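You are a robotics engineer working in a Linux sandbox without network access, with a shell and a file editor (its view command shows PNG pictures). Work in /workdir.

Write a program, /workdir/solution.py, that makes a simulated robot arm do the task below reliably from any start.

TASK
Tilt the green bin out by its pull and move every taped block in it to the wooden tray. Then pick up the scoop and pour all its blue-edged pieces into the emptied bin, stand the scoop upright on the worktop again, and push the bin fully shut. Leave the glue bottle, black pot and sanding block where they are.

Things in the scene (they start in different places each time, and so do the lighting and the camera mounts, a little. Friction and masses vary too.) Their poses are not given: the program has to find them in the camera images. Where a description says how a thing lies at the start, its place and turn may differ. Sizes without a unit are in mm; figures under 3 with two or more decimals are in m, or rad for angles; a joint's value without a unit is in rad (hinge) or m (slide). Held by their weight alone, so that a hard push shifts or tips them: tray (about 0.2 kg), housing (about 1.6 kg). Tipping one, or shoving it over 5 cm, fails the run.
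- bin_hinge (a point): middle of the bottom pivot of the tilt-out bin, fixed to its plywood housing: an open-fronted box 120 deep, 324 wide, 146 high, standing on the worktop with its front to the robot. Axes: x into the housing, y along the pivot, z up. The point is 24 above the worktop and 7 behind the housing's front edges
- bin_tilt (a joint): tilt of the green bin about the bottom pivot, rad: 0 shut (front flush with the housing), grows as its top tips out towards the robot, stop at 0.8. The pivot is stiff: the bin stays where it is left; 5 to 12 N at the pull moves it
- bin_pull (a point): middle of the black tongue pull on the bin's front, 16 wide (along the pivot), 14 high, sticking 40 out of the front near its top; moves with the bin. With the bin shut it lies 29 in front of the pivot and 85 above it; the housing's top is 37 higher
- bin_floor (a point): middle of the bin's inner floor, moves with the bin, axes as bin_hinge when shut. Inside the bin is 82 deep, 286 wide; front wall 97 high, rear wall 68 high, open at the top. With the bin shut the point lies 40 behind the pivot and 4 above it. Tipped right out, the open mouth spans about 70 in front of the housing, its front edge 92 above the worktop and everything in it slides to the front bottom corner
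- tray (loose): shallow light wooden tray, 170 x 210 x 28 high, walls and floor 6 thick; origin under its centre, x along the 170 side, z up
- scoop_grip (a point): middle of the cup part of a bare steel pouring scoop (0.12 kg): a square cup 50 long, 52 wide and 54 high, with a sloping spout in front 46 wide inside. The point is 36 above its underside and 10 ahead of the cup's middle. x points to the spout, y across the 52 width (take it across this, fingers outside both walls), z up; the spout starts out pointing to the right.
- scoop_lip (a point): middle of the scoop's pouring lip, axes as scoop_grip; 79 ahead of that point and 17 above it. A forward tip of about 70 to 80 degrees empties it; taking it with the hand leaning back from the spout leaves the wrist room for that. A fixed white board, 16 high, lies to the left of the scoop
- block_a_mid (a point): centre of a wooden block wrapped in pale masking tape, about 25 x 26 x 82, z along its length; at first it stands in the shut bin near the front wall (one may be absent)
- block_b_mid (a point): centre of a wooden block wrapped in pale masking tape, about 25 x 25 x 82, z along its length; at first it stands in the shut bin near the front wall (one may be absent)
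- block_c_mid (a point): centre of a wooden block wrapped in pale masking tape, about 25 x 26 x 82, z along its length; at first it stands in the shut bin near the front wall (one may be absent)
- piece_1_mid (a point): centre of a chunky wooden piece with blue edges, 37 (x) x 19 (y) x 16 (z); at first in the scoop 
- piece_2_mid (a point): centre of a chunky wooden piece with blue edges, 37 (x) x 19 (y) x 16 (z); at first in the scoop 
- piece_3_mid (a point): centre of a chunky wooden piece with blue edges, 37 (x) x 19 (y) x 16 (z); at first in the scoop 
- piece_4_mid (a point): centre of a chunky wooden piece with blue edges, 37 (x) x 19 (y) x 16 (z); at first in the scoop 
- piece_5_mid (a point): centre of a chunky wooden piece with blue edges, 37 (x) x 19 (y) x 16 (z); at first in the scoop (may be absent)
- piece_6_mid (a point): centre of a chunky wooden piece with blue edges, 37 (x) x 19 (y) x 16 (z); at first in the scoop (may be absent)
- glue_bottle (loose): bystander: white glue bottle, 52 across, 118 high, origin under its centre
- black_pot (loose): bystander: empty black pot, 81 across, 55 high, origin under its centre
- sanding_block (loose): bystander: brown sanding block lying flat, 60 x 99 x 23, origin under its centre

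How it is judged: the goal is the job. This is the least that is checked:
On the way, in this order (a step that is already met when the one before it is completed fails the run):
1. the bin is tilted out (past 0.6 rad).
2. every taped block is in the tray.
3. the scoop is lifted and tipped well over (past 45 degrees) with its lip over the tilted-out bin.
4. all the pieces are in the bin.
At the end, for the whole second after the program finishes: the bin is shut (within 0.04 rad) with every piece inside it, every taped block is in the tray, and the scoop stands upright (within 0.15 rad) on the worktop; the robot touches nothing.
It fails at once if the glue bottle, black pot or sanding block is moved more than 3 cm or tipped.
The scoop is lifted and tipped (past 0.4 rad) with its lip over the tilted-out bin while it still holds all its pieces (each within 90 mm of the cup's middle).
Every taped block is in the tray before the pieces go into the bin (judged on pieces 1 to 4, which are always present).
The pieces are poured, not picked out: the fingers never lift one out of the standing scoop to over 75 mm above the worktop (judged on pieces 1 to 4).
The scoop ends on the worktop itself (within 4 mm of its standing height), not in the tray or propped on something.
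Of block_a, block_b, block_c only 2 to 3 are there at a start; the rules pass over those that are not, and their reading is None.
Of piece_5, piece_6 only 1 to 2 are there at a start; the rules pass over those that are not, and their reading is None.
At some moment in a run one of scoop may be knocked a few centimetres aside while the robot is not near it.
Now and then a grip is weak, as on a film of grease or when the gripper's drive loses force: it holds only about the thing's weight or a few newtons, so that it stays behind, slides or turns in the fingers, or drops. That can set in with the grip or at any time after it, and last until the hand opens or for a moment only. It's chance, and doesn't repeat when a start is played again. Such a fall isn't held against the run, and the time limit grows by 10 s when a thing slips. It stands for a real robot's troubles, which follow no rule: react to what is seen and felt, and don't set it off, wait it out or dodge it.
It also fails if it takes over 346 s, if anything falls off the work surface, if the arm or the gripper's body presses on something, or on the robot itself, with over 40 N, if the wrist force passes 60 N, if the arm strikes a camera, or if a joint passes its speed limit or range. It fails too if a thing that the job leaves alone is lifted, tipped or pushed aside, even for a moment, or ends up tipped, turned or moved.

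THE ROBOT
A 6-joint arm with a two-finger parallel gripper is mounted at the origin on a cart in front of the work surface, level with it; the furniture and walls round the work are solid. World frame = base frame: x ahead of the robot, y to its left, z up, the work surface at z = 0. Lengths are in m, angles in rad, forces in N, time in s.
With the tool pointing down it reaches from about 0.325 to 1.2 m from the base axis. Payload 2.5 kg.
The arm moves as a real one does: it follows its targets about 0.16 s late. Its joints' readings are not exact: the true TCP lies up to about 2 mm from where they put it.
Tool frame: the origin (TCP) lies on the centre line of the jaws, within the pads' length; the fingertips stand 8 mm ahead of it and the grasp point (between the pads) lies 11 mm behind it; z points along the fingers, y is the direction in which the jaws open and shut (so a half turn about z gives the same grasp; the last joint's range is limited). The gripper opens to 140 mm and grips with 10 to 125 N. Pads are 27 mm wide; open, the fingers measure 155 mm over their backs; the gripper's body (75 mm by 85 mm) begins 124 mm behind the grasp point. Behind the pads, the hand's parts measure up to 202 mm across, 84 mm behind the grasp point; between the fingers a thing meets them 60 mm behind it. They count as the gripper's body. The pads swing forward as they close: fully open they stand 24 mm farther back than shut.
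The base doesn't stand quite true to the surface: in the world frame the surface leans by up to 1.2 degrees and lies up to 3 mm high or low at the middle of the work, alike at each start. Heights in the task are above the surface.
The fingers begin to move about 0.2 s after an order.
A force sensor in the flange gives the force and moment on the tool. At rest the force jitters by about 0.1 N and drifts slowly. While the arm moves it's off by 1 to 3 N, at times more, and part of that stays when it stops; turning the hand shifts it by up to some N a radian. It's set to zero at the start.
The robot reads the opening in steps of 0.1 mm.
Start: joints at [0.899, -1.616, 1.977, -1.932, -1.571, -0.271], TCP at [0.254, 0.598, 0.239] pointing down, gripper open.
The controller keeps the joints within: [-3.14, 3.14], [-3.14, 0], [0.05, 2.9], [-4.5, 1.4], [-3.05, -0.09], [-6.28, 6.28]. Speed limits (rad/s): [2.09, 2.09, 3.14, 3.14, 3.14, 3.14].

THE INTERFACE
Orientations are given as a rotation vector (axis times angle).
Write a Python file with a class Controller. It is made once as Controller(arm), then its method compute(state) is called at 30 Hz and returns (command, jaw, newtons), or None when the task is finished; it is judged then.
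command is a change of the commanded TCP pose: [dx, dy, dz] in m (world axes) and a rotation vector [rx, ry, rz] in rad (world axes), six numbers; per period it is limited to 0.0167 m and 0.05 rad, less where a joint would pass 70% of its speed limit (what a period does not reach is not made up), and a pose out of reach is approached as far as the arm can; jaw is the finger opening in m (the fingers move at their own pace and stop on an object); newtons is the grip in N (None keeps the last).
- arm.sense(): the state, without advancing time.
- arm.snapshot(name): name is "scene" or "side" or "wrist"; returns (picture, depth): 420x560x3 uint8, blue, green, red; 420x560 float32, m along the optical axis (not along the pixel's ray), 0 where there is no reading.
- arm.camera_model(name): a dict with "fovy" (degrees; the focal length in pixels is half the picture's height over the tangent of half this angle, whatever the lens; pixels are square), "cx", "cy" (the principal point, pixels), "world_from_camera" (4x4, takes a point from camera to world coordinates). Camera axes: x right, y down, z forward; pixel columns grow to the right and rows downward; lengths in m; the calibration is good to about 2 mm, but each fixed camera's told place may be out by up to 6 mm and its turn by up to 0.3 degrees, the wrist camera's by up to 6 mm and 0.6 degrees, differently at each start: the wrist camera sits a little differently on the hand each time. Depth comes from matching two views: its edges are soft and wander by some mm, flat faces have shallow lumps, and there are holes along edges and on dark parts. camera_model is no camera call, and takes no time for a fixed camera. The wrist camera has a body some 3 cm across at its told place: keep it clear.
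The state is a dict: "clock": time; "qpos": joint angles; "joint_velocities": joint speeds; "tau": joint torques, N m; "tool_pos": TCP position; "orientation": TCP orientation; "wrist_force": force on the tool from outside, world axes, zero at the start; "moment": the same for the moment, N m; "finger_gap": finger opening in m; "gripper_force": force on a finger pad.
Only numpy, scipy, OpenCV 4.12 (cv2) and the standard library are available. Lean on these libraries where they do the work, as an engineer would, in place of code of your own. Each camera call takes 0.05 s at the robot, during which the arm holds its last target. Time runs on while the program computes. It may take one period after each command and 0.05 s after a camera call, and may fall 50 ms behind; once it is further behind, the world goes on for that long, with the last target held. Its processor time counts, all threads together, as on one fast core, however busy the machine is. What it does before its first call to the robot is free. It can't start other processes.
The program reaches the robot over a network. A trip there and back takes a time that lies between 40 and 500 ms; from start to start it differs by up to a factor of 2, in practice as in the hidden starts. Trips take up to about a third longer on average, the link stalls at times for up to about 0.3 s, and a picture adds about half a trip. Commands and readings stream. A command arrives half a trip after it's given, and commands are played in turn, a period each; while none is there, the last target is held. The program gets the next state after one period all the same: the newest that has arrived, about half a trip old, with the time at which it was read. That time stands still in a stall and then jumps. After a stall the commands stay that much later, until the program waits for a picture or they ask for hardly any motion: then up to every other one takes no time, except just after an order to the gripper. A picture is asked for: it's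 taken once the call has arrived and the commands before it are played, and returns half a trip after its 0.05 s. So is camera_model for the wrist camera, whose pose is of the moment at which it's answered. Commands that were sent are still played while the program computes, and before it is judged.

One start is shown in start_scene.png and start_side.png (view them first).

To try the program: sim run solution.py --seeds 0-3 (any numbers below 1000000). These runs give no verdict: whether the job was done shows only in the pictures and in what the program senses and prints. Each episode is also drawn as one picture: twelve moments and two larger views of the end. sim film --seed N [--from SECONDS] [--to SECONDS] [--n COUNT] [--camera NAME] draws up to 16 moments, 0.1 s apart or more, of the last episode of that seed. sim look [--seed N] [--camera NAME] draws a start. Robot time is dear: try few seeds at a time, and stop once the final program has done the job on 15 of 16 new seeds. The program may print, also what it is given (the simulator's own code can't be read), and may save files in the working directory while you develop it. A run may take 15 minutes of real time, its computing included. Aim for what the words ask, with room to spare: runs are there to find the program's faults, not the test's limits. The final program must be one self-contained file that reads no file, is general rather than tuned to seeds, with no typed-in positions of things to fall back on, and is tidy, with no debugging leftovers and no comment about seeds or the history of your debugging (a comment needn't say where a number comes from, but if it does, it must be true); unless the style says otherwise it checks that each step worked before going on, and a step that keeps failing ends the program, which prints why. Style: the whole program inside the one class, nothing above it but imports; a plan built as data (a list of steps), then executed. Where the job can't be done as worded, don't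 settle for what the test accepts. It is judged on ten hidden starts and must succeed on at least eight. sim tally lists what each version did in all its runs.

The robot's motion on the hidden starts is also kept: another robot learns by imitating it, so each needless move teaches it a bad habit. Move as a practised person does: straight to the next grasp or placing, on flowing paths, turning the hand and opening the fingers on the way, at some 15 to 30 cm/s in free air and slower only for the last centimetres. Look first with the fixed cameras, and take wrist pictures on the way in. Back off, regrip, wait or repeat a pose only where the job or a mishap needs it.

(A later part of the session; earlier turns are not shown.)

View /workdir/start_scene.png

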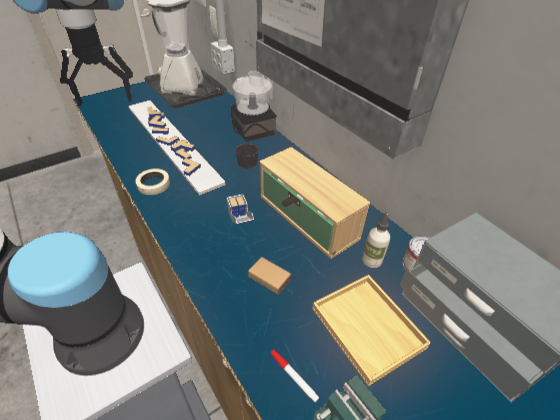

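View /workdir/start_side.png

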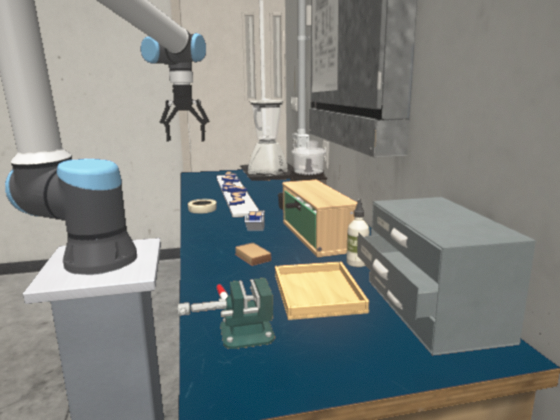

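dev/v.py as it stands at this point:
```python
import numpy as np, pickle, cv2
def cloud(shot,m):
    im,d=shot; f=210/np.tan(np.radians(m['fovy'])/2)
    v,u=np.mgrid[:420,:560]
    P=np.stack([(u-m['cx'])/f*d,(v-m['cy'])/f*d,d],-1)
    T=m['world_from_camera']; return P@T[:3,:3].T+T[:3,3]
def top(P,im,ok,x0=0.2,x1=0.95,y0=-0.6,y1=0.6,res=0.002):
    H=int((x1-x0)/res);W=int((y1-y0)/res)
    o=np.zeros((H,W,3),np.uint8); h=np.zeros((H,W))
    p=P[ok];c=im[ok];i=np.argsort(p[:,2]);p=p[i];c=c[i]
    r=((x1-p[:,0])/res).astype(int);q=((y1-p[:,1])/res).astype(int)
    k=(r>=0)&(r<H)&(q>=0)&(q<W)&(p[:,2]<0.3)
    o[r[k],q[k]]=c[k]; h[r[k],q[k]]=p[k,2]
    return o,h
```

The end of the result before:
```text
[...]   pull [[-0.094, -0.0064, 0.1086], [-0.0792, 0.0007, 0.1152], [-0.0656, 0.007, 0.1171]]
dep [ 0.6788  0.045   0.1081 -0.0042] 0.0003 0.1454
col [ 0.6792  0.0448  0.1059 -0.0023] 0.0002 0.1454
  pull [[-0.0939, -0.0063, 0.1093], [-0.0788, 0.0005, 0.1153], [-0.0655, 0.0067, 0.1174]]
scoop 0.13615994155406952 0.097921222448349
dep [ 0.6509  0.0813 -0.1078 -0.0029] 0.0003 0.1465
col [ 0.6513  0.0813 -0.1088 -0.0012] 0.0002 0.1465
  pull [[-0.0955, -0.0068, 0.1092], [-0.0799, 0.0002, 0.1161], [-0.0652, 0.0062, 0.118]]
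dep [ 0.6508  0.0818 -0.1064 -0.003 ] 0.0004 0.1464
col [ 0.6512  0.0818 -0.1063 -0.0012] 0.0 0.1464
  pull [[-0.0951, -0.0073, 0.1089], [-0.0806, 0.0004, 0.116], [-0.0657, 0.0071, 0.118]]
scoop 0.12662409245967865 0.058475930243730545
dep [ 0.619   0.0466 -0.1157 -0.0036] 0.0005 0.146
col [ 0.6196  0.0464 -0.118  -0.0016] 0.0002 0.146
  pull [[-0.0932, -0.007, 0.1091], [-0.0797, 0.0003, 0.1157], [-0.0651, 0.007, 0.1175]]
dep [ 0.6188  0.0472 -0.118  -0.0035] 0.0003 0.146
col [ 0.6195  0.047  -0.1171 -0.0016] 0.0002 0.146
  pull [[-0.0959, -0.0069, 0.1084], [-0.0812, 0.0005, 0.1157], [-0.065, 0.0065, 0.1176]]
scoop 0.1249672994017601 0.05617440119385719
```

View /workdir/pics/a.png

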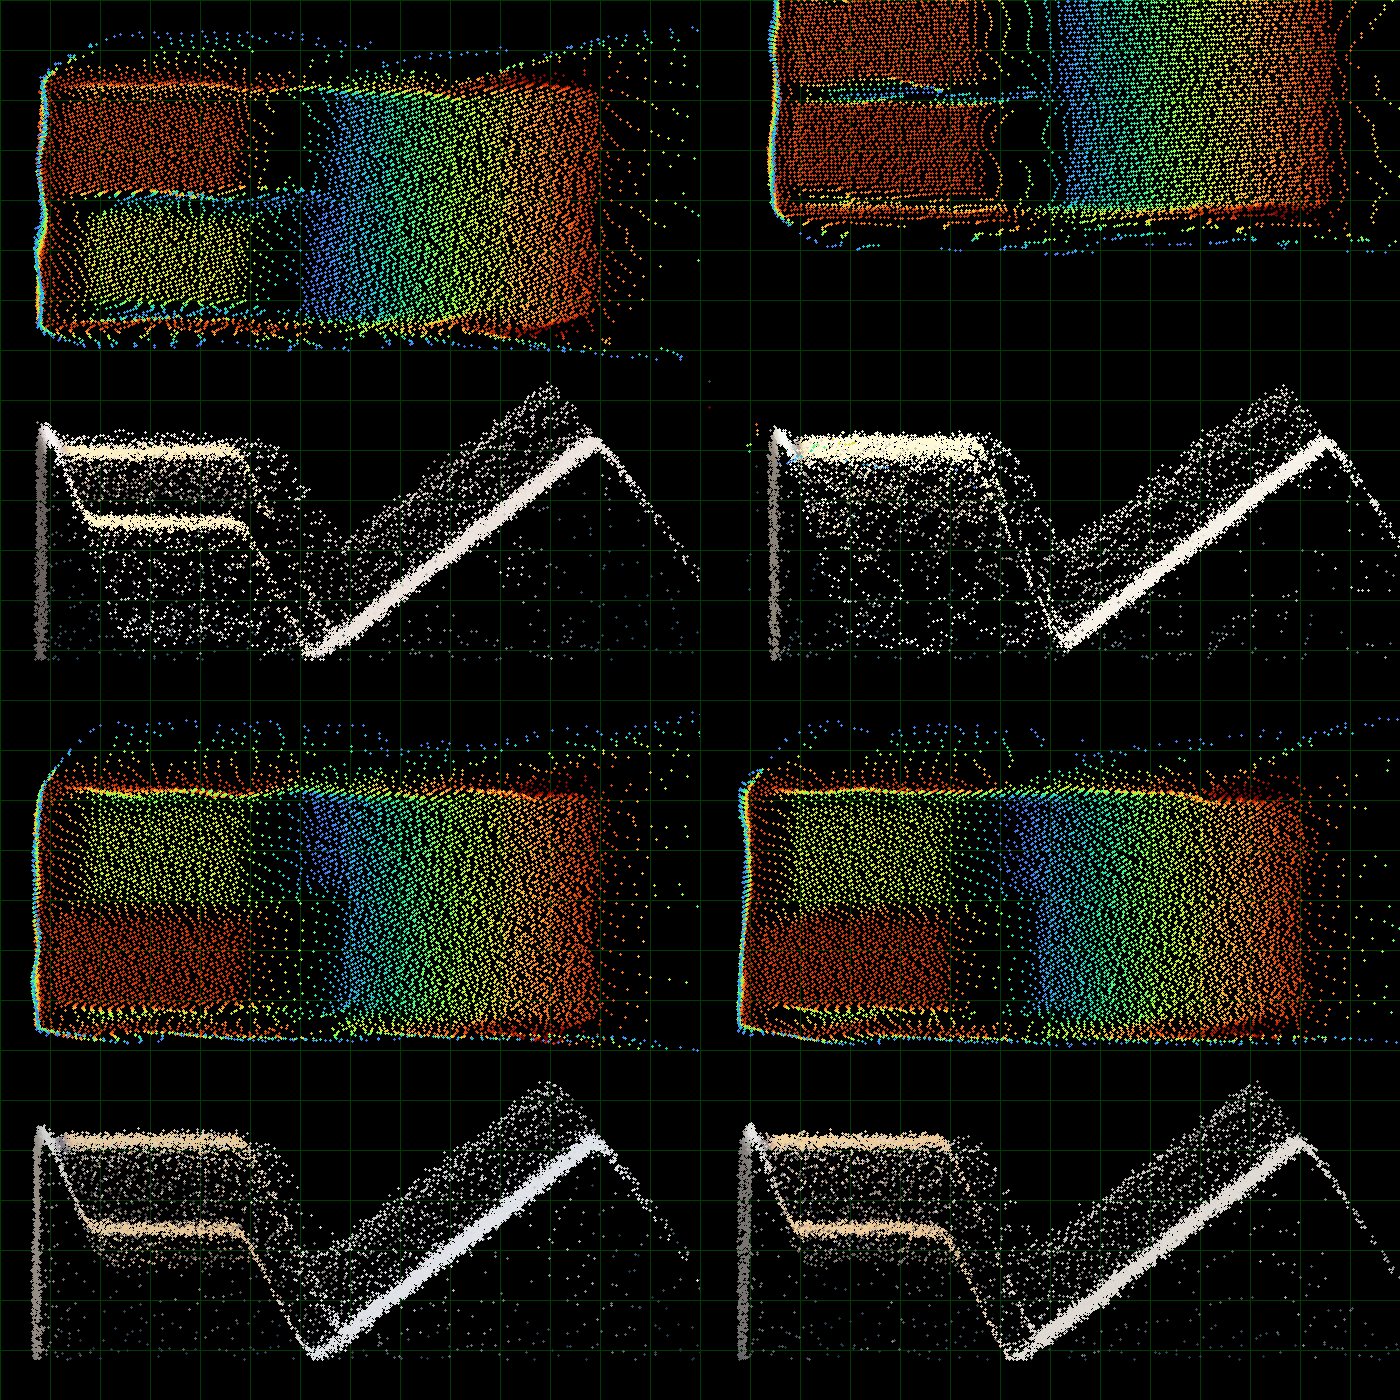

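```bash
cd /workdir; cat > dev/p2.py <<'E'
from scipy.optimize import least_squares
class Controller(Base):
    NAME='open'
    def housing(s,guess):
        im,d,P=s.look('wrist');c=s.plane(P,d);h=P[...,2]-P[...,:2]@c[:2]-c[2]
        top=(d>0)&(abs(h-0.146)<0.005)
        cs,_=cv2.findContours(cv2.morphologyEx(top.astype(np.uint8),cv2.MORPH_OPEN,np.ones((3,3))),cv2.RETR_EXTERNAL,cv2.CHAIN_APPROX_NONE);k=max(cs,key=cv2.contourArea)[:,0];k=k[(k[:,1]>2)&(k[:,0]>2)&(k[:,0]<557)]
        xy=P[k[:,1],k[:,0],:2]
        def r(p):
            c,s=np.cos(p[2]),np.sin(p[2]);return (abs((xy-p[:2])@np.array([[c,-s],[s,c]]))-[.06,.162]-p[3]).max(1)
        p=least_squares(r,np.r_[guess[:3],-0.003],loss='cauchy',f_scale=0.001,x_scale=[1,1,8,1]).x
        z=np.median(P[top][:,2]-P[top][:,:2]@s.c[:2])+p[:2]@s.c[:2]
        print('housing',p.round(4),z.round(4))
        B=s.B*Rotation.from_euler('z',p[2]);o=np.r_[p[:2],z]+B.apply([-0.053,0,-0.122])
        s.extra.append((o,B.as_matrix()))
        return p,o,B
    def execute(s):
        s.extra=[]
        s.calibrate()
        im,d,P=s.look('scene');c=s.plane(P,d);s.c=c;s.B=Rotation.align_vectors([np.r_[-c[:2],1]],[[0,0,1]])[0]
        h=P[...,2]-P[...,:2]@c[:2]-c[2]
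        p=P[(d>0)&(abs(h-0.146)<0.007)&(P[...,0]>0.3)&(P[...,0]<0.8)]
        best=[]
        for b in s.blobs(p[:,:2]):
            (x,y),(w,l),a=cv2.minAreaRect(p[b,:2].astype(np.float32))
            if w>l:w,l,a=l,w,a+90
            best.append((abs(w-.12)+abs(l-.324),x,y,np.radians((a+90)%180-90)))
        e,x,y,yaw=min(best)
        ex=np.array([np.cos(yaw),np.sin(yaw),0]);front=np.array([x,y,0])-0.06*ex
        s.jaw=0.04
        yield from s.move((front-0.05*ex+[0,0,0.21],s.hand(yaw,0.05),0.25));yield from s.hold(0.17)
        p,o,B=s.housing([x,y,yaw])
        def at(th,pt,lean,ahead,v):
            R=B*s.hand(0,lean);return o+(B*Rotation.from_euler('y',-th)).apply(pt)+R.apply([0,0,ahead]),R,v
        g=[-0.039,0,0.085]
        yield from s.move(at(0,g,0,-0.025,0.2),at(0,g,0,0.004,0.08))
        s.jaw=0;s.grip=25
        yield from s.hold(0.7);print(s.state['finger_gap'],s.state['wrist_force'])
        yield from s.move(*[at(t,g,t*0.38/0.79,0.004,0.06) for t in np.linspace(0,0.79,10)[1:]])
        s.jaw=0.04
        yield from s.hold(0.45)
        view=(o+B.apply([-0.125,0,0.175]),B*s.hand(0,0.22),0.2)
        yield from s.move(at(0.79,g,0.38,-0.05,0.12),view);yield from s.hold(0.17)
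        p,o,B=s.housing(p);s.look('scene');s.look('side')
        yield from s.move(at(0.79,g,0.38,-0.05,0.2),at(0.79,g,0.38,0.004,0.08))
        s.jaw=0
        yield from s.hold(0.7);print(s.state['finger_gap'],s.state['wrist_force'])
        yield from s.move(*[at(t,g,t*0.38/0.79,0.004,0.06) for t in np.linspace(0.79,0,10)[1:]])
        s.jaw=0.04
        yield from s.hold(0.45)
        yield from s.move(at(0,g,0.0,-0.04,0.12),view);yield from s.hold(0.17)
        p,o,B=s.housing(p)
E
cat dev/base.py dev/p2.py > dev/run.py; sim run dev/run.py --seeds 0-3
cat > dev/a.py <<'E'
from v import *
import glob
D=[pickle.load(open(f,'rb')) for f in sorted(glob.glob('data/open*'))]
def side(s,e):
    P=(cloud(s[1],s[2])-e[0])@e[1];ok=(s[1][1]>0)&(abs(P[...,1])<0.135)&(abs(P[...,0]+0.04)<0.07)&(P[...,2]<0.135)
    o=np.full((420,420,3),0,np.uint8)
    for k in range(0,420,30):cv2.line(o,(k,0),(k,420),(60,0,60));cv2.line(o,(0,k),(420,k),(60,0,60))
    p=P[ok];o[(390-p[:,2]*3000).astype(int).clip(0,419),(330+p[:,0]*3000).astype(int).clip(0,419)]=np.maximum(s[1][0][ok],90);return o
cv2.imwrite('pics/a.png',np.vstack([np.hstack([d['shots'][3][1][0],side(d['shots'][3],d['extra'][1]),d['shots'][6][1][0],side(d['shots'][6],d['extra'][2])]) for d in D]))
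for d in D[:4]:
  print()
  for l in d['log'][::5]:
    if l[3]==0:print(round(l[0]['clock'],2),l[0]['tool_pos'].round(4),round(l[0]['finger_gap'],4),round(l[0]['gripper_force'],1),l[0]['wrist_force'].round(1),l[0]['qpos'][2].round(2))
E
python3 dev/a.py
```

View /workdir/pics/a.png

```text
seed 0: ran (18.52 s, 0.12 s of it while the program computed)
  peaks (forces smoothed over 0.04 s; joint_speed as a share of its limit): {'wrist_N': 16.58, 'joint_speed': 0.36}
  printed:
    cal [-0.0036  0.0016 -0.0007]
    housing [ 0.6212  0.0421 -0.1188 -0.0025] 0.1447
    0.014625 [  7.47051428 -11.28347635   3.46433029]
    housing [ 0.6184  0.0438 -0.1172 -0.0027] 0.1447
    0.0145 [ 6.80031556 -9.79792724  8.04435774]
    housing [ 0.644   0.0418 -0.1187 -0.0027] 0.1447
seed 1: ran (19.27 s, 0.11 s of it while the program computed)
  peaks (forces smoothed over 0.04 s; joint_speed as a share of its limit): {'wrist_N': 15.3, 'joint_speed': 0.33}
  printed:
    cal [-0.0025 -0.0042 -0.0006]
    housing [ 0.6807  0.0413  0.1073 -0.0034] 0.1448
    0.014625 [-9.33040906  0.41645466  3.80299476]
    housing [ 0.678   0.0415  0.1079 -0.0031] 0.145
    0.0145 [-10.75371754  -0.9494863    0.86780022]
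    housing [ 0.7036  0.0452  0.1081 -0.0037] 0.1452
seed 2: ran (17.77 s, 0.11 s of it while the program computed)
  peaks (forces smoothed over 0.04 s; joint_speed as a share of its limit): {'wrist_N': 17.63, 'joint_speed': 0.33}
  printed:
    cal [-0.0049  0.0009  0.0024]
    housing [ 0.6526  0.0787 -0.1085 -0.0019] 0.1451
    0.014625 [-3.71945614 -0.08984034  3.16926561]
    housing [ 0.6499  0.0785 -0.1082 -0.0023] 0.1453
    0.0145 [-5.74044508 -0.53772981  3.43619292]
    housing [ 0.6785  0.0734 -0.1084 -0.001 ] 0.1453
seed 3: ran (19.02 s, 0.16 s of it while the program computed)
  peaks (forces smoothed over 0.04 s; joint_speed as a share of its limit): {'wrist_N': 16.93, 'joint_speed': 0.34}
  printed:
    cal [-0.0002 -0.     -0.0014]
    housing [ 0.6663 -0.0443  0.0053 -0.0024] 0.1426
    0.014625 [-0.88561011 -0.86917828  3.82238887]
    housing [ 0.6633 -0.0437  0.0065 -0.0027] 0.1428
    0.0145 [-1.14484353 -2.10282456  3.4440338 ]
    housing [ 0.6905 -0.0426  0.007  -0.0026] 0.1428
seed 0 drawn, picture: /workdir/pics/film_20_0.png
seed 1 drawn, picture: /workdir/pics/film_20_1.png
seed 2 drawn, picture: /workdir/pics/film_20_2.png
seed 3 drawn, picture: /workdir/pics/film_20_3.png
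4 run

5.98 [ 0.5741 -0.0443  0.1114] 0.04 0.0 [ 0.4 -2.1  0.1] 2.24
6.15 [ 0.5741 -0.0441  0.1037] 0.04 0.0 [ 0.4 -2.5 -0.3] 2.25
6.32 [ 0.5742 -0.0441  0.102 ] 0.04 0.0 [ 0.6 -2.5  0.2] 2.25
6.48 [ 0.5742 -0.0441  0.1019] 0.0146 27.7 [-5.2  0.3 17.1] 2.25
6.65 [ 0.5743 -0.0441  0.102 ] 0.0146 26.1 [-0.9 -0.9  3.8] 2.25
6.81 [ 0.5743 -0.0441  0.1019] 0.0146 26.1 [-0.9 -0.5  4. ] 2.25
6.98 [ 0.5743 -0.0441  0.102 ] 0.0146 26.1 [-0.7 -0.4  3.8] 2.25
7.15 [ 0.5739 -0.0442  0.1018] 0.0146 26.1 [ 5.9 -0.1  3.4] 2.26
7.32 [ 0.5697 -0.0443  0.0996] 0.0146 26.7 [ 5.4  1.8 10.8] 2.29
7.48 [ 0.5621 -0.0443  0.0949] 0.0146 27.2 [ 2.9  2.1 13.8] 2.34
7.64 [ 0.5558 -0.0443  0.0902] 0.0146 27.3 [ 2.1  1.3 13.6] 2.38
7.81 [ 0.5493 -0.0443  0.0842] 0.0146 27.9 [-2.2  0.7 16.9] 2.43
7.98 [ 0.5423 -0.0442  0.0762] 0.0146 28.1 [-3.9  0.5 15.2] 2.49
8.14 [ 0.5367 -0.0441  0.0683] 0.0146 28.4 [-4.8 -0.1 14.4] 2.54
13.1 [ 0.5218 -0.0432  0.0544] 0.04 0.0 [ 0.3 -2.7  0.4] 2.65
13.27 [ 0.5234 -0.0431  0.0502] 0.04 0.0 [-0.  -2.8  0.2] 2.65
13.43 [ 0.5236 -0.0431  0.0496] 0.0301 0.0 [ 0.6 -2.6  0.3] 2.65
13.6 [ 0.5238 -0.0432  0.0497] 0.0145 27.0 [-1.1 -2.2  3.3] 2.65
13.77 [ 0.5238 -0.0432  0.0497] 0.0145 27.0 [-1.5 -2.5  3.5] 2.65
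13.93 [ 0.5238 -0.0432  0.0497] 0.0145 27.0 [-1.3 -2.4  3.5] 2.65
14.1 [ 0.5238 -0.0432  0.0498] 0.0145 26.2 [ 1.8 -3.3 -4.3] 2.65
14.27 [ 0.5245 -0.0429  0.0523] 0.0145 26.3 [-1.9 -3.4 -5.9] 2.63
14.43 [ 0.5278 -0.043   0.0594] 0.0145 26.3 [-2.7 -1.9 -5.5] 2.59
14.59 [ 0.5326 -0.0431  0.0675] 0.0145 26.3 [-3.  -2.7 -4.9] 2.54
14.77 [ 0.5388 -0.0433  0.0761] 0.0145 26.4 [-3.5 -2.6 -4.9] 2.48
14.93 [ 0.5455 -0.0434  0.0835] 0.0145 26.4 [-3.7 -2.8 -4. ] 2.43
15.1 [ 0.553  -0.0434  0.0901] 0.0145 26.4 [-3.1 -2.7 -3. ] 2.37
15.27 [ 0.5611 -0.0435  0.0959] 0.0145 26.4 [-3.4 -2.8 -3.7] 2.32

6.07 [0.589  0.0323 0.1113] 0.04 0.0 [-7.1 -1.   0.2] 2.22
6.23 [0.589  0.0324 0.1052] 0.04 0.0 [-7.7 -0.4 -0.1] 2.23
6.4 [0.5891 0.0324 0.1041] 0.04 0.0 [-8.  -0.8  0.3] 2.23
6.56 [0.5891 0.0324 0.1041] 0.0146 26.0 [-9.1 -0.1  3.3] 2.23
6.73 [0.5891 0.0324 0.1041] 0.0146 26.0 [-9.6  0.1  3.7] 2.23
6.9 [0.5892 0.0324 0.1041] 0.0146 26.0 [-9.5  0.1  3.7] 2.23
7.07 [0.5891 0.0323 0.1041] 0.0146 26.0 [-8.5 -0.   3.5] 2.23
7.23 [0.588  0.0322 0.1035] 0.0146 26.0 [-2.3  1.5  3.9] 2.24
7.4 [0.5826 0.0316 0.1005] 0.0146 26.6 [-2.7  2.8 10. ] 2.28
7.57 [0.5748 0.0308 0.0953] 0.0146 27.0 [-6.8  2.3 12.9] 2.33
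7.73 [0.5671 0.0301 0.0888] 0.0146 27.4 [-9.4  1.9 14.9] 2.39
7.9 [0.56   0.0295 0.0814] 0.0146 27.7 [-11.8   1.   14. ] 2.44
8.07 [0.5539 0.0289 0.0734] 0.0146 28.0 [-14.2   1.4  13.2] 2.5
8.23 [0.5486 0.0286 0.0646] 0.0146 28.3 [-15.1  -0.5  11.4] 2.55
13.22 [0.5346 0.0278 0.063 ] 0.04 0.0 [-8.8 -1.  -1.7] 2.62
13.39 [0.5379 0.0285 0.0545] 0.04 0.0 [-9.5 -0.7 -2. ] 2.63
13.56 [0.539  0.0286 0.0519] 0.04 0.0 [-9.3 -0.9 -1.5] 2.63
13.72 [0.5391 0.0287 0.0516] 0.0198 0.0 [-9.8 -1.1 -1.8] 2.63
13.89 [0.5392 0.0286 0.0517] 0.0145 26.8 [-10.6  -1.    0.8] 2.63
14.05 [0.5392 0.0286 0.0517] 0.0145 26.8 [-10.7  -0.9   0.9] 2.63
14.22 [0.5393 0.0286 0.0517] 0.0145 26.8 [-10.7  -1.    0.8] 2.63
14.39 [0.5391 0.0287 0.052 ] 0.0145 26.0 [-7.8 -1.5 -8.4] 2.62
14.56 [0.5406 0.0289 0.056 ] 0.0145 26.2 [-12.7  -1.4  -7.7] 2.6
14.72 [0.5446 0.0292 0.0639] 0.0145 26.2 [-12.7  -1.5  -7.1] 2.55
14.89 [0.5499 0.0295 0.0724] 0.0145 26.2 [-12.1  -1.7  -6.1] 2.5
15.06 [0.556  0.03   0.0803] 0.0145 26.2 [-11.9  -1.   -5.4] 2.44
15.22 [0.5629 0.0305 0.0876] 0.0145 26.3 [-12.2  -1.2  -5.4] 2.39
15.38 [0.5702 0.0312 0.0937] 0.0145 26.3 [-11.4  -1.9  -4. ] 2.34

5.2 [0.5608 0.0896 0.1089] 0.04 0.0 [-3.  -1.5 -0.7] 2.26
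5.38 [0.5609 0.0897 0.1051] 0.04 0.0 [-3.3 -1.2  0.3] 2.27
5.54 [0.561  0.0897 0.1047] 0.0239 0.0 [-3.5 -1.5  0.4] 2.27
5.71 [0.5611 0.0898 0.1048] 0.0146 26.4 [-3.5 -0.2  3.1] 2.27
5.88 [0.5611 0.0898 0.1048] 0.0146 26.4 [-3.7  0.   3.1] 2.27
6.04 [0.5611 0.0898 0.1048] 0.0146 26.4 [-3.4 -0.   3. ] 2.27
6.21 [0.5611 0.0897 0.1048] 0.0146 26.2 [ 1.9 -0.6  1.8] 2.27
6.38 [0.5581 0.09   0.1033] 0.0146 26.7 [ 2.7 -0.8  7.4] 2.29
6.54 [0.5513 0.0908 0.0993] 0.0146 27.5 [ 0.4 -2.6 14.8] 2.34
6.71 [0.5434 0.0917 0.0935] 0.0146 28.0 [-3.  -3.2 16.1] 2.39
6.88 [0.536  0.0926 0.0866] 0.0146 28.5 [-6.3 -4.9 18.4] 2.44
7.04 [0.5292 0.0934 0.0789] 0.0146 28.7 [-8.2 -5.5 15.8] 2.5
7.2 [0.5237 0.0943 0.0709] 0.0146 28.9 [-8.5 -5.3 14.1] 2.55
7.38 [0.5186 0.0951 0.0617] 0.0146 29.0 [-7.4 -4.8 11.5] 2.6
11.91 [0.5084 0.0959 0.0595] 0.04 0.0 [-3.1 -1.5  0. ] 2.65
12.07 [0.5105 0.0959 0.0538] 0.04 0.0 [-3.1 -1.7 -0.5] 2.65
12.24 [0.511  0.0958 0.0527] 0.0391 0.0 [-3.2 -1.6 -0.1] 2.65
12.41 [0.5111 0.0959 0.0527] 0.0145 27.3 [-5.9 -0.6  3.1] 2.65
12.57 [0.5111 0.0959 0.0527] 0.0145 27.4 [-5.7 -0.5  3.4] 2.65
12.74 [0.5112 0.0959 0.0527] 0.0145 27.4 [-5.9 -0.3  3.3] 2.65
12.91 [0.5111 0.0959 0.0527] 0.0145 27.0 [-3.  -0.6 -0.9] 2.65
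13.07 [0.5114 0.0958 0.0542] 0.0145 26.4 [-1.8 -1.6 -6.8] 2.64
13.24 [0.514  0.0954 0.0602] 0.0145 26.6 [-6.7 -0.7 -6.8] 2.61
13.4 [0.5185 0.0947 0.0683] 0.0145 26.6 [-6.2 -1.2 -5.7] 2.56
13.57 [0.5245 0.0938 0.077 ] 0.0145 26.6 [-6.6 -1.2 -5.6] 2.5
13.74 [0.531  0.0929 0.0846] 0.0145 26.7 [-6.5 -1.6 -5.4] 2.45
13.91 [0.5382 0.092  0.0914] 0.0145 26.7 [-6.6 -1.  -4.2] 2.4
14.07 [0.5462 0.091  0.0974] 0.0145 26.7 [-6.2 -1.2 -3.5] 2.34

5.5 [0.5294 0.0536 0.1183] 0.04 0.0 [  8.7 -10.3  -0.3] 2.31
5.66 [0.5294 0.0539 0.1086] 0.04 0.0 [  9.5 -10.   -0.2] 2.32
5.83 [0.5294 0.054  0.1051] 0.04 0.0 [ 9.1 -9.9 -0. ] 2.32
5.99 [0.5295 0.054  0.1047] 0.0239 0.0 [ 9.3 -9.6 -0.1] 2.32
6.17 [0.5296 0.0538 0.1048] 0.0146 26.5 [  7.2 -11.3   3.5] 2.32
6.33 [0.5296 0.0538 0.1048] 0.0146 26.5 [  7.4 -11.6   3.4] 2.32
6.49 [0.5296 0.0538 0.1048] 0.0146 26.5 [  7.5 -11.3   3.3] 2.32
6.66 [0.5295 0.0537 0.1047] 0.0146 26.3 [ 13.3 -11.6   2. ] 2.32
6.83 [0.5263 0.0542 0.1031] 0.0146 26.6 [ 16.4 -11.8   5.3] 2.35
7.0 [0.5193 0.055  0.099 ] 0.0146 27.3 [ 13.2 -11.4  12.9] 2.39
7.16 [0.5118 0.056  0.0935] 0.0146 27.8 [ 10.1 -11.1  17.3] 2.44
7.33 [0.5044 0.0571 0.0867] 0.0146 28.2 [  7.3 -11.5  18. ] 2.5
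7.5 [0.4974 0.0581 0.0787] 0.0146 28.5 [  4.6 -12.2  18.6] 2.55
7.67 [0.4916 0.0589 0.0703] 0.0146 28.8 [  2.6 -12.5  17.2] 2.61
12.6 [0.4766 0.0624 0.0595] 0.04 0.0 [ 9.2 -9.6  4.4] 2.71
12.77 [0.4787 0.0624 0.0538] 0.04 0.0 [ 8.8 -9.8  4.4] 2.71
12.94 [0.4792 0.0623 0.0528] 0.0376 0.0 [  8.8 -10.1   4.5] 2.71
13.1 [0.4794 0.0623 0.0527] 0.0145 27.2 [  7.1 -10.    7.3] 2.71
13.27 [0.4794 0.0623 0.0527] 0.0145 27.2 [ 6.7 -9.9  7.9] 2.71
13.44 [0.4794 0.0623 0.0528] 0.0145 27.2 [ 6.6 -9.8  7.9] 2.71
13.61 [0.4793 0.0623 0.0527] 0.0145 26.7 [ 10.  -10.6   2.9] 2.71
13.77 [0.4796 0.0623 0.0542] 0.0145 26.3 [  9.6 -10.7  -2.3] 2.7
13.93 [0.4822 0.0619 0.0602] 0.0145 26.5 [  4.  -10.   -2.3] 2.66
14.1 [0.487  0.0611 0.0687] 0.0145 26.6 [ 4.9 -9.3 -1.3] 2.61
14.27 [0.4927 0.0602 0.0769] 0.0145 26.6 [  4.7 -10.3  -2.3] 2.56
14.43 [0.4993 0.0593 0.0845] 0.0145 26.6 [ 4.9 -9.6 -3.1] 2.51
14.61 [0.5069 0.0582 0.0916] 0.0145 26.7 [ 5.  -9.9 -2. ] 2.45
14.77 [0.5145 0.0572 0.0973] 0.0145 26.7 [ 5.  -9.  -1.8] 2.4
```

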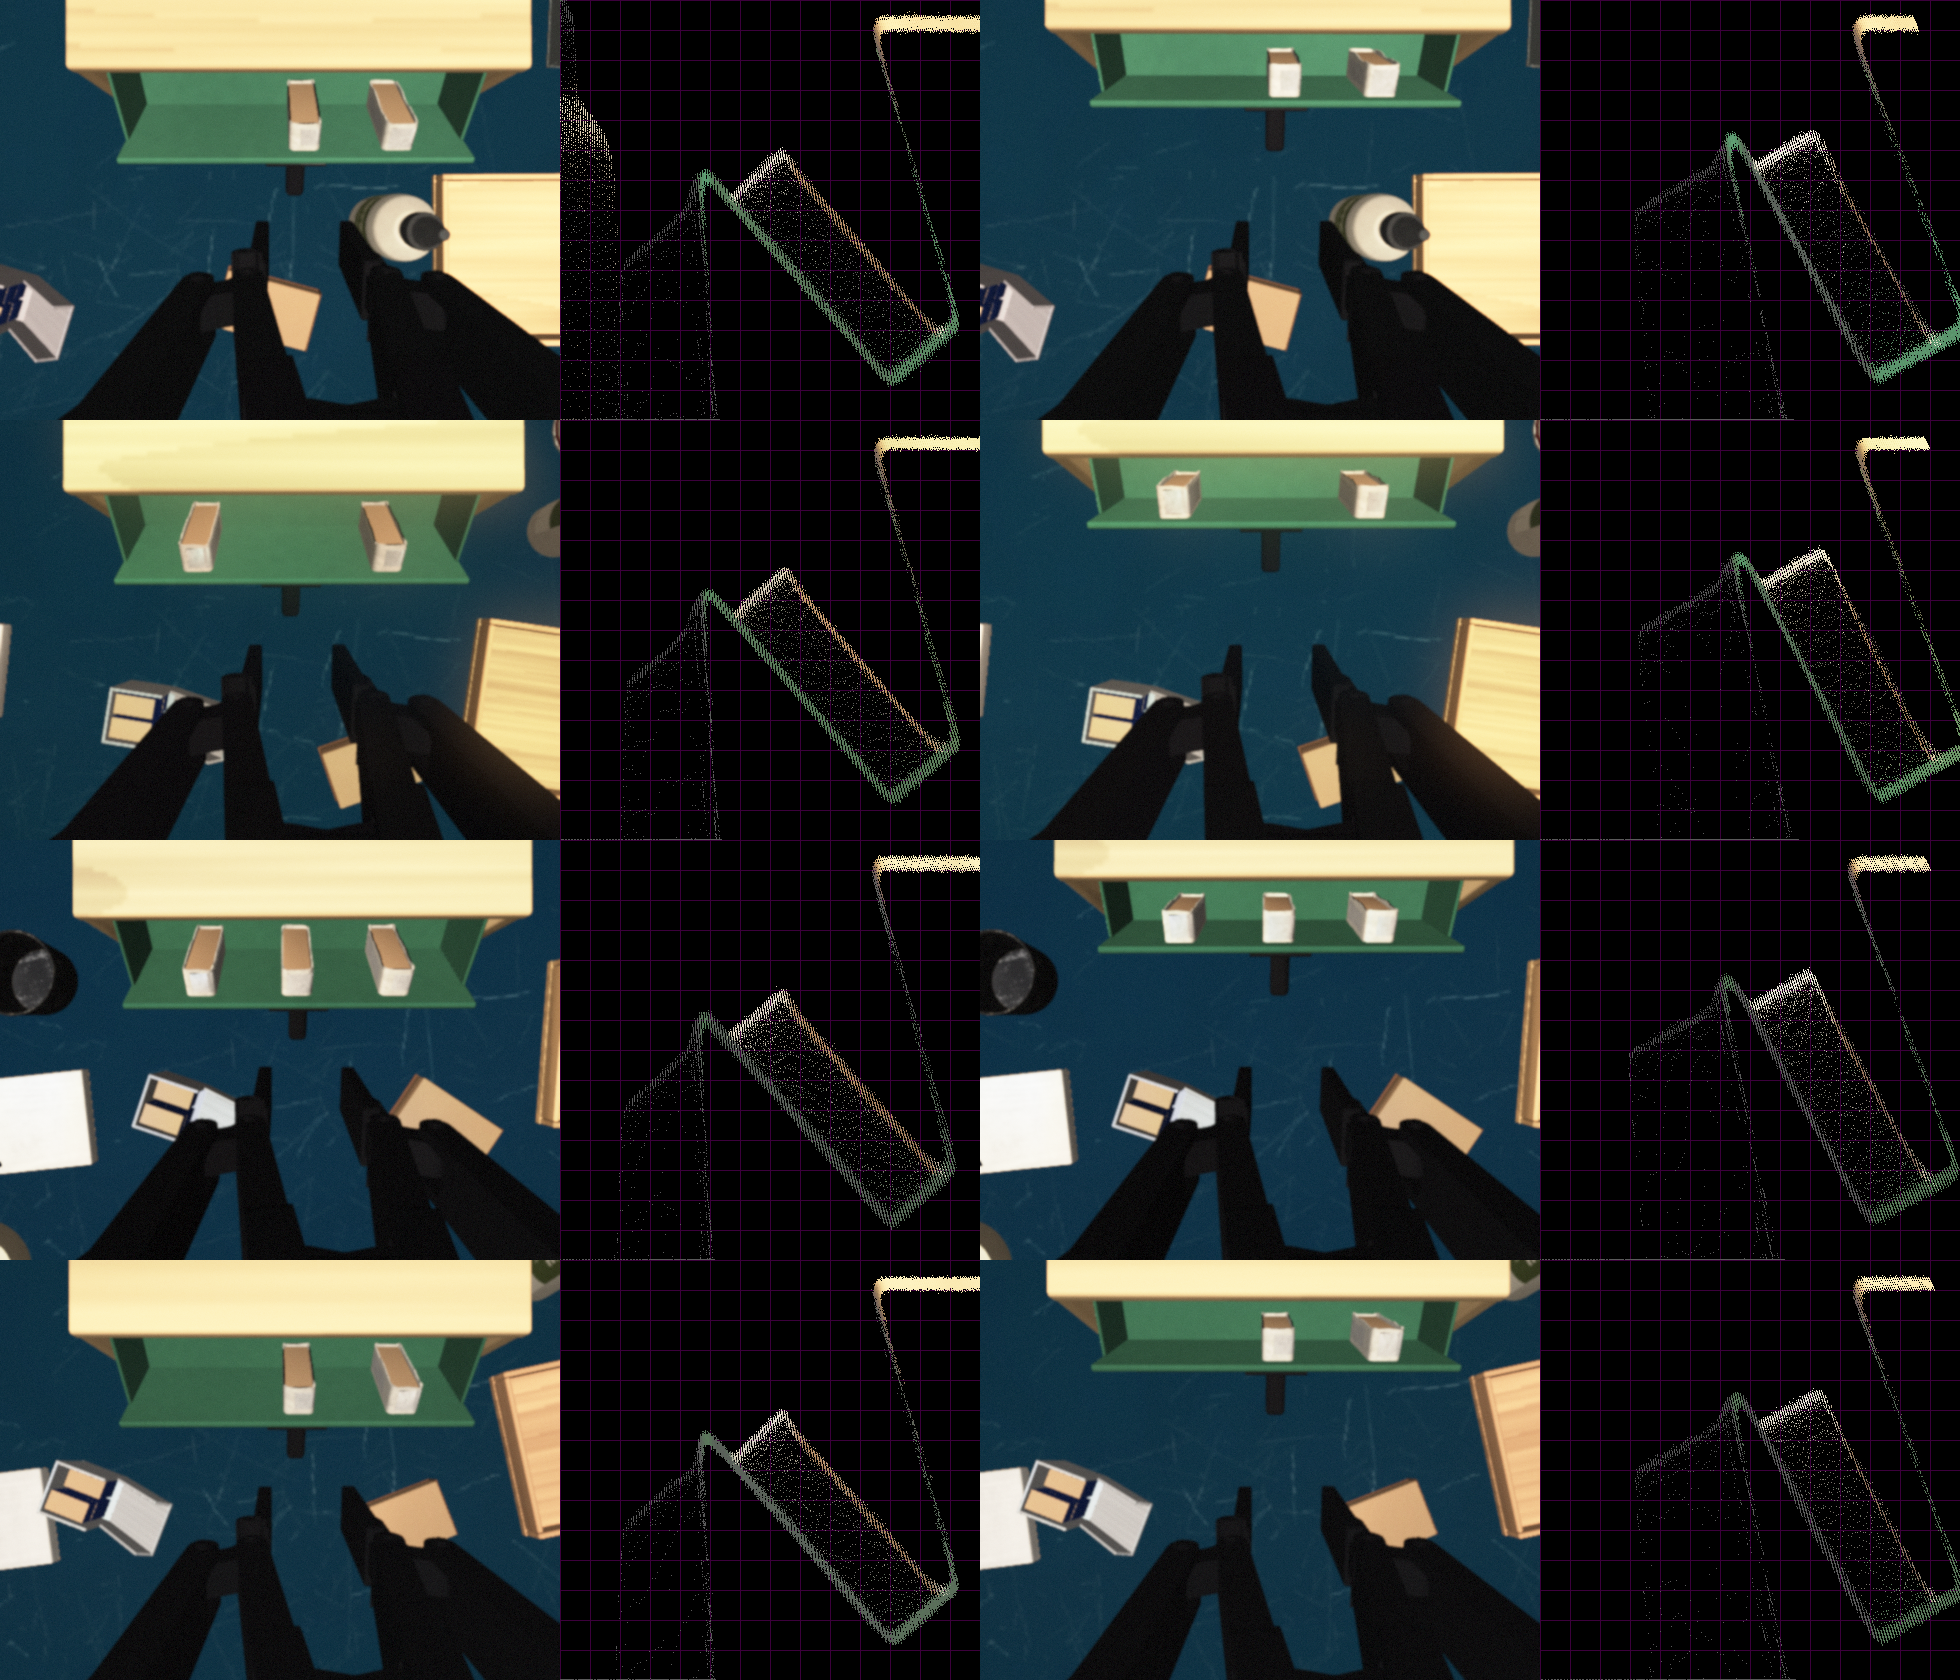

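```bash
cd /workdir; cat > dev/a.py <<'E'
from v import *
import glob
from scipy.spatial.transform import Rotation as Rot
D=[pickle.load(open(f,'rb')) for f in sorted(glob.glob('data/open*'))]
for d in D[:4]:
  print();prev=1;n=0
  for i,l in enumerate(d['log']):
    s=l[0]
    if l[3]==0 and prev!=0: o,B=d['extra'][n];n+=1;base=None;print('--')
    if l[3]==0 and base is None and s['finger_gap']<0.039: b=d['log'][i-1][0];base=(b['wrist_force'],b['moment'])
    prev=l[3]
    if l[3]==0 and base is not None and i%5==0:
      F=(s['wrist_force']-base[0])@B;M=(s['moment']-base[1])@B;r=(s['tool_pos']-o)@B;z=Rot.from_rotvec(s['orientation']).apply([0,0,1])@B
      print(round(s['clock'],2),r.round(3),F.round(1),'M',M[1].round(2),'hinge if about tcp',(M+np.cross(r,F))[1].round(2),'if flange: Mtcp',(M+np.cross(-0.235*z,F))[1].round(2),'hinge',(M+np.cross(r-0.235*z,F))[1].round(2))
E
python3 dev/a.py; sim film --seed 0 --from 12.5 --to 16.5 --n 12 --camera side
```

```text

--
6.48 [-0.039  0.     0.081] [-5.9  3.  17.1] M 1.98 hinge if about tcp 2.17 if flange: Mtcp 0.6 hinge 0.8
6.65 [-0.039  0.     0.081] [-1.5  1.5  3.9] M 0.46 hinge if about tcp 0.49 if flange: Mtcp 0.11 hinge 0.14
6.81 [-0.039  0.     0.081] [-1.5  1.9  4.1] M 0.44 hinge if about tcp 0.48 if flange: Mtcp 0.1 hinge 0.14
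6.98 [-0.039  0.     0.081] [-1.3  2.   3.8] M 0.39 hinge if about tcp 0.44 if flange: Mtcp 0.09 hinge 0.14
7.15 [-0.039 -0.     0.081] [5.4 2.2 3.4] M -1.49 hinge if about tcp -0.92 if flange: Mtcp -0.23 hinge 0.34
7.32 [-0.043 -0.     0.079] [ 4.8  4.3 10.8] M -1.92 hinge if about tcp -1.07 if flange: Mtcp -0.7 hinge 0.15
7.48 [-0.051 -0.     0.074] [ 2.3  4.7 13.9] M -1.08 hinge if about tcp -0.2 if flange: Mtcp -0.27 hinge 0.6
7.64 [-0.057 -0.     0.069] [ 1.5  3.9 13.6] M -0.94 hinge if about tcp -0.06 if flange: Mtcp -0.2 hinge 0.68
7.81 [-0.064 -0.     0.063] [-2.8  3.4 16.9] M 0.13 hinge if about tcp 1.03 if flange: Mtcp 0.15 hinge 1.05
7.98 [-0.071 -0.     0.055] [-4.5  3.1 15.2] M 0.46 hinge if about tcp 1.29 if flange: Mtcp 0.23 hinge 1.06
8.14 [-0.076 -0.     0.047] [-5.4  2.5 14.4] M 0.8 hinge if about tcp 1.65 if flange: Mtcp 0.5 hinge 1.35
--
13.43 [-0.086  0.     0.028] [ 0.4 -0.1  0.2] M -0.0 hinge if about tcp 0.02 if flange: Mtcp 0.1 hinge 0.12
13.6 [-0.086 -0.     0.029] [-1.3  0.3  3.1] M 0.06 hinge if about tcp 0.3 if flange: Mtcp 0.05 hinge 0.28
13.77 [-0.086 -0.     0.029] [-1.7  0.1  3.4] M 0.1 hinge if about tcp 0.35 if flange: Mtcp 0.03 hinge 0.27
13.93 [-0.086 -0.     0.029] [-1.5  0.2  3.4] M 0.11 hinge if about tcp 0.36 if flange: Mtcp 0.07 hinge 0.31
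14.1 [-0.086 -0.     0.029] [ 1.6 -0.8 -4.4] M -0.01 hinge if about tcp -0.35 if flange: Mtcp -0.04 hinge -0.38
14.27 [-0.086  0.     0.031] [-2.1 -1.  -6. ] M 1.13 hinge if about tcp 0.55 if flange: Mtcp 0.17 hinge -0.42
14.43 [-0.082  0.     0.038] [-2.9  0.5 -5.6] M 1.65 hinge if about tcp 1.07 if flange: Mtcp 0.58 hinge 0.01
14.59 [-0.078  0.     0.046] [-3.2 -0.3 -5. ] M 1.34 hinge if about tcp 0.8 if flange: Mtcp 0.3 hinge -0.24
14.77 [-0.071  0.     0.055] [-3.7 -0.1 -5. ] M 1.13 hinge if about tcp 0.57 if flange: Mtcp 0.04 hinge -0.52
14.93 [-0.065  0.     0.062] [-3.9 -0.3 -4.1] M 0.93 hinge if about tcp 0.42 if flange: Mtcp -0.13 hinge -0.64
15.1 [-0.057  0.     0.069] [-3.4 -0.2 -3.1] M 0.75 hinge if about tcp 0.34 if flange: Mtcp -0.12 hinge -0.53
15.27 [-0.049  0.     0.075] [-3.7 -0.3 -3.8] M 0.54 hinge if about tcp 0.07 if flange: Mtcp -0.38 hinge -0.84

--
6.56 [-0.039  0.     0.081] [-1.1  0.8  3. ] M 0.5 hinge if about tcp 0.53 if flange: Mtcp 0.25 hinge 0.27
6.73 [-0.039  0.     0.081] [-1.5  1.1  3.4] M 0.58 hinge if about tcp 0.58 if flange: Mtcp 0.22 hinge 0.23
6.9 [-0.039 -0.     0.081] [-1.5  1.1  3.3] M 0.56 hinge if about tcp 0.57 if flange: Mtcp 0.22 hinge 0.23
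7.07 [-0.039 -0.     0.081] [-0.4  0.9  3.2] M 0.32 hinge if about tcp 0.41 if flange: Mtcp 0.22 hinge 0.31
7.23 [-0.04  -0.     0.081] [5.8 1.8 3.5] M -1.68 hinge if about tcp -1.07 if flange: Mtcp -0.29 hinge 0.32
7.4 [-0.046 -0.     0.078] [5.6 3.2 9.6] M -2.03 hinge if about tcp -1.16 if flange: Mtcp -0.59 hinge 0.28
7.57 [-0.053 -0.     0.072] [ 1.5  3.2 12.5] M -1.1 hinge if about tcp -0.33 if flange: Mtcp -0.45 hinge 0.32
7.73 [-0.061 -0.     0.066] [-1.1  3.1 14.5] M -0.36 hinge if about tcp 0.45 if flange: Mtcp -0.1 hinge 0.71
7.9 [-0.068 -0.     0.058] [-3.6  2.4 13.7] M 0.18 hinge if about tcp 0.91 if flange: Mtcp 0.01 hinge 0.73
8.07 [-0.074 -0.     0.05 ] [-5.9  3.1 12.9] M 0.67 hinge if about tcp 1.33 if flange: Mtcp 0.09 hinge 0.74
8.23 [-0.08  -0.     0.042] [-7.1  1.2 11.1] M 1.0 hinge if about tcp 1.59 if flange: Mtcp 0.2 hinge 0.79
--
13.72 [-0.086  0.     0.028] [-0.3 -0.   0. ] M 0.0 hinge if about tcp -0.0 if flange: Mtcp -0.07 hinge -0.07
13.89 [-0.086 -0.     0.029] [-1.1  0.2  2.6] M 0.09 hinge if about tcp 0.28 if flange: Mtcp 0.07 hinge 0.26
14.05 [-0.086 -0.     0.029] [-1.2  0.3  2.8] M 0.09 hinge if about tcp 0.3 if flange: Mtcp 0.08 hinge 0.28
14.22 [-0.086 -0.     0.029] [-1.2  0.2  2.6] M 0.09 hinge if about tcp 0.28 if flange: Mtcp 0.05 hinge 0.24
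14.39 [-0.086  0.     0.029] [ 1.7 -0.9 -6.5] M 0.16 hinge if about tcp -0.35 if flange: Mtcp -0.03 hinge -0.55
14.56 [-0.085  0.     0.033] [-3.3 -0.1 -5.9] M 1.68 hinge if about tcp 1.07 if flange: Mtcp 0.48 hinge -0.13
14.72 [-0.081  0.     0.041] [-3.2 -0.2 -5.3] M 1.59 hinge if about tcp 1.03 if flange: Mtcp 0.51 hinge -0.05
14.89 [-0.076  0.     0.049] [-2.6 -0.5 -4.3] M 1.33 hinge if about tcp 0.87 if flange: Mtcp 0.48 hinge 0.02
15.06 [-0.069  0.     0.057] [-2.4  0.2 -3.6] M 1.14 hinge if about tcp 0.76 if flange: Mtcp 0.43 hinge 0.04
15.22 [-0.063  0.     0.064] [-2.7 -0.  -3.6] M 0.95 hinge if about tcp 0.55 if flange: Mtcp 0.19 hinge -0.21
15.38 [-0.055  0.     0.071] [-2.  -0.7 -2.2] M 0.77 hinge if about tcp 0.51 if flange: Mtcp 0.26 hinge -0.0

--
5.54 [-0.039  0.     0.081] [-0.5  0.  -0. ] M -0.02 hinge if about tcp -0.06 if flange: Mtcp -0.13 hinge -0.17
5.71 [-0.039  0.     0.081] [-0.7  1.5  2.6] M 0.22 hinge if about tcp 0.27 if flange: Mtcp 0.06 hinge 0.11
5.88 [-0.039  0.     0.081] [-0.9  1.6  2.6] M 0.24 hinge if about tcp 0.27 if flange: Mtcp 0.03 hinge 0.05
6.04 [-0.039  0.     0.081] [-0.6  1.6  2.4] M 0.24 hinge if about tcp 0.28 if flange: Mtcp 0.09 hinge 0.14
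6.21 [-0.039  0.     0.081] [4.8 1.5 1.3] M -1.54 hinge if about tcp -1.1 if flange: Mtcp -0.41 hinge 0.02
6.38 [-0.042 -0.     0.08 ] [5.5 1.6 6.9] M -1.88 hinge if about tcp -1.15 if flange: Mtcp -0.54 hinge 0.19
6.54 [-0.049 -0.     0.076] [ 3.4 -0.2 14.3] M -1.17 hinge if about tcp -0.22 if flange: Mtcp -0.12 hinge 0.83
6.71 [-0.057 -0.     0.07 ] [ 0.  -1.2 15.7] M -0.27 hinge if about tcp 0.62 if flange: Mtcp 0.19 hinge 1.08
6.88 [-0.064 -0.     0.063] [-3.  -3.2 18. ] M 0.31 hinge if about tcp 1.27 if flange: Mtcp 0.36 hinge 1.33
7.04 [-0.071 -0.     0.055] [-4.9 -4.  15.3] M 0.7 hinge if about tcp 1.52 if flange: Mtcp 0.4 hinge 1.22
7.2 [-0.076 -0.     0.047] [-5.2 -3.9 13.7] M 0.73 hinge if about tcp 1.53 if flange: Mtcp 0.44 hinge 1.24
7.38 [-0.081 -0.     0.038] [-4.2 -3.4 11.1] M 0.44 hinge if about tcp 1.19 if flange: Mtcp 0.37 hinge 1.11
--
12.41 [-0.086  0.     0.029] [-2.8  0.8  3.2] M 0.37 hinge if about tcp 0.57 if flange: Mtcp 0.05 hinge 0.25
12.57 [-0.086  0.     0.028] [-2.6  0.9  3.5] M 0.41 hinge if about tcp 0.64 if flange: Mtcp 0.14 hinge 0.37
12.74 [-0.086  0.     0.029] [-2.8  1.1  3.4] M 0.4 hinge if about tcp 0.61 if flange: Mtcp 0.09 hinge 0.31
12.91 [-0.086  0.     0.028] [ 0.1  1.  -0.8] M 0.07 hinge if about tcp 0.0 if flange: Mtcp 0.02 hinge -0.05
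13.07 [-0.086  0.     0.03 ] [ 1.4 -0.  -6.6] M 0.31 hinge if about tcp -0.22 if flange: Mtcp 0.06 hinge -0.46
13.24 [-0.083  0.     0.036] [-3.5  0.4 -6.7] M 1.77 hinge if about tcp 1.09 if flange: Mtcp 0.5 hinge -0.18
13.4 [-0.079  0.     0.044] [-3.  -0.  -5.6] M 1.38 hinge if about tcp 0.81 if flange: Mtcp 0.35 hinge -0.22
13.57 [-0.073  0.     0.053] [-3.3 -0.1 -5.5] M 1.16 hinge if about tcp 0.58 if flange: Mtcp 0.11 hinge -0.47
13.74 [-0.066  0.     0.061] [-3.2 -0.5 -5.3] M 0.94 hinge if about tcp 0.4 if flange: Mtcp -0.02 hinge -0.56
13.91 [-0.059  0.     0.067] [-3.4  0.1 -4.1] M 0.75 hinge if about tcp 0.27 if flange: Mtcp -0.17 hinge -0.64
14.07 [-0.051  0.     0.073] [-3.  -0.  -3.3] M 0.54 hinge if about tcp 0.15 if flange: Mtcp -0.22 hinge -0.61

--
5.99 [-0.039  0.     0.081] [-0.1  0.2 -0.3] M -0.01 hinge if about tcp -0.03 if flange: Mtcp -0.03 hinge -0.05
6.17 [-0.039 -0.     0.081] [-2.  -1.6  3.3] M 0.53 hinge if about tcp 0.49 if flange: Mtcp 0.05 hinge 0.01
6.33 [-0.039 -0.     0.081] [-1.8 -1.9  3.3] M 0.54 hinge if about tcp 0.52 if flange: Mtcp 0.12 hinge 0.11
6.49 [-0.039 -0.     0.081] [-1.7 -1.6  3.1] M 0.55 hinge if about tcp 0.53 if flange: Mtcp 0.15 hinge 0.13
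6.66 [-0.039 -0.     0.081] [ 4.1 -1.3  1.9] M -1.34 hinge if about tcp -0.93 if flange: Mtcp -0.37 hinge 0.04
6.83 [-0.042 -0.     0.079] [ 7.1 -1.   5.2] M -2.46 hinge if about tcp -1.67 if flange: Mtcp -0.75 hinge 0.04
7.0 [-0.049 -0.     0.075] [ 3.9 -0.8 12.8] M -1.67 hinge if about tcp -0.75 if flange: Mtcp -0.53 hinge 0.39
7.16 [-0.057 -0.     0.07 ] [ 0.6 -0.8 17.1] M -0.72 hinge if about tcp 0.3 if flange: Mtcp -0.06 hinge 0.95
7.33 [-0.064 -0.     0.063] [-2.1 -1.5 17.8] M 0.01 hinge if about tcp 1.02 if flange: Mtcp 0.27 hinge 1.28
7.5 [-0.071 -0.     0.055] [-4.7 -2.5 18.4] M 0.59 hinge if about tcp 1.64 if flange: Mtcp 0.52 hinge 1.57
7.67 [-0.077 -0.     0.046] [-6.6 -3.  17. ] M 0.96 hinge if about tcp 1.97 if flange: Mtcp 0.59 hinge 1.59
--
12.94 [-0.086  0.     0.029] [-0.  -0.3 -0.1] M -0.0 hinge if about tcp -0.01 if flange: Mtcp -0.01 hinge -0.02
13.1 [-0.086 -0.     0.029] [-1.7 -0.3  2.7] M 0.17 hinge if about tcp 0.35 if flange: Mtcp 0.04 hinge 0.22
13.27 [-0.086 -0.     0.029] [-2.1 -0.2  3.3] M 0.22 hinge if about tcp 0.45 if flange: Mtcp 0.05 hinge 0.28
13.44 [-0.086  0.     0.029] [-2.3 -0.2  3.3] M 0.22 hinge if about tcp 0.44 if flange: Mtcp 0.01 hinge 0.23
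13.61 [-0.086 -0.     0.029] [ 1.3 -0.7 -1.6] M -0.2 hinge if about tcp -0.3 if flange: Mtcp -0.06 hinge -0.17
13.77 [-0.086  0.     0.03 ] [ 0.9 -0.9 -6.8] M 0.34 hinge if about tcp -0.22 if flange: Mtcp -0.03 hinge -0.59
13.93 [-0.083  0.     0.036] [-4.7 -0.9 -6.9] M 1.95 hinge if about tcp 1.21 if flange: Mtcp 0.39 hinge -0.35
14.1 [-0.079  0.     0.045] [-3.9 -0.1 -5.9] M 1.61 hinge if about tcp 0.97 if flange: Mtcp 0.34 hinge -0.3
14.27 [-0.073  0.     0.053] [-4.  -1.1 -6.9] M 1.42 hinge if about tcp 0.71 if flange: Mtcp 0.14 hinge -0.58
14.43 [-0.066  0.     0.061] [-3.9 -0.4 -7.7] M 1.25 hinge if about tcp 0.5 if flange: Mtcp 0.04 hinge -0.71
14.61 [-0.059  0.     0.068] [-3.7 -0.6 -6.6] M 1.04 hinge if about tcp 0.39 if flange: Mtcp -0.02 hinge -0.66
14.77 [-0.051  0.     0.073] [-3.9  0.3 -6.4] M 0.88 hinge if about tcp 0.27 if flange: Mtcp -0.12 hinge -0.73
picture: /workdir/pics/part_0_0.png
```

View /workdir/pics/part_0_0.png

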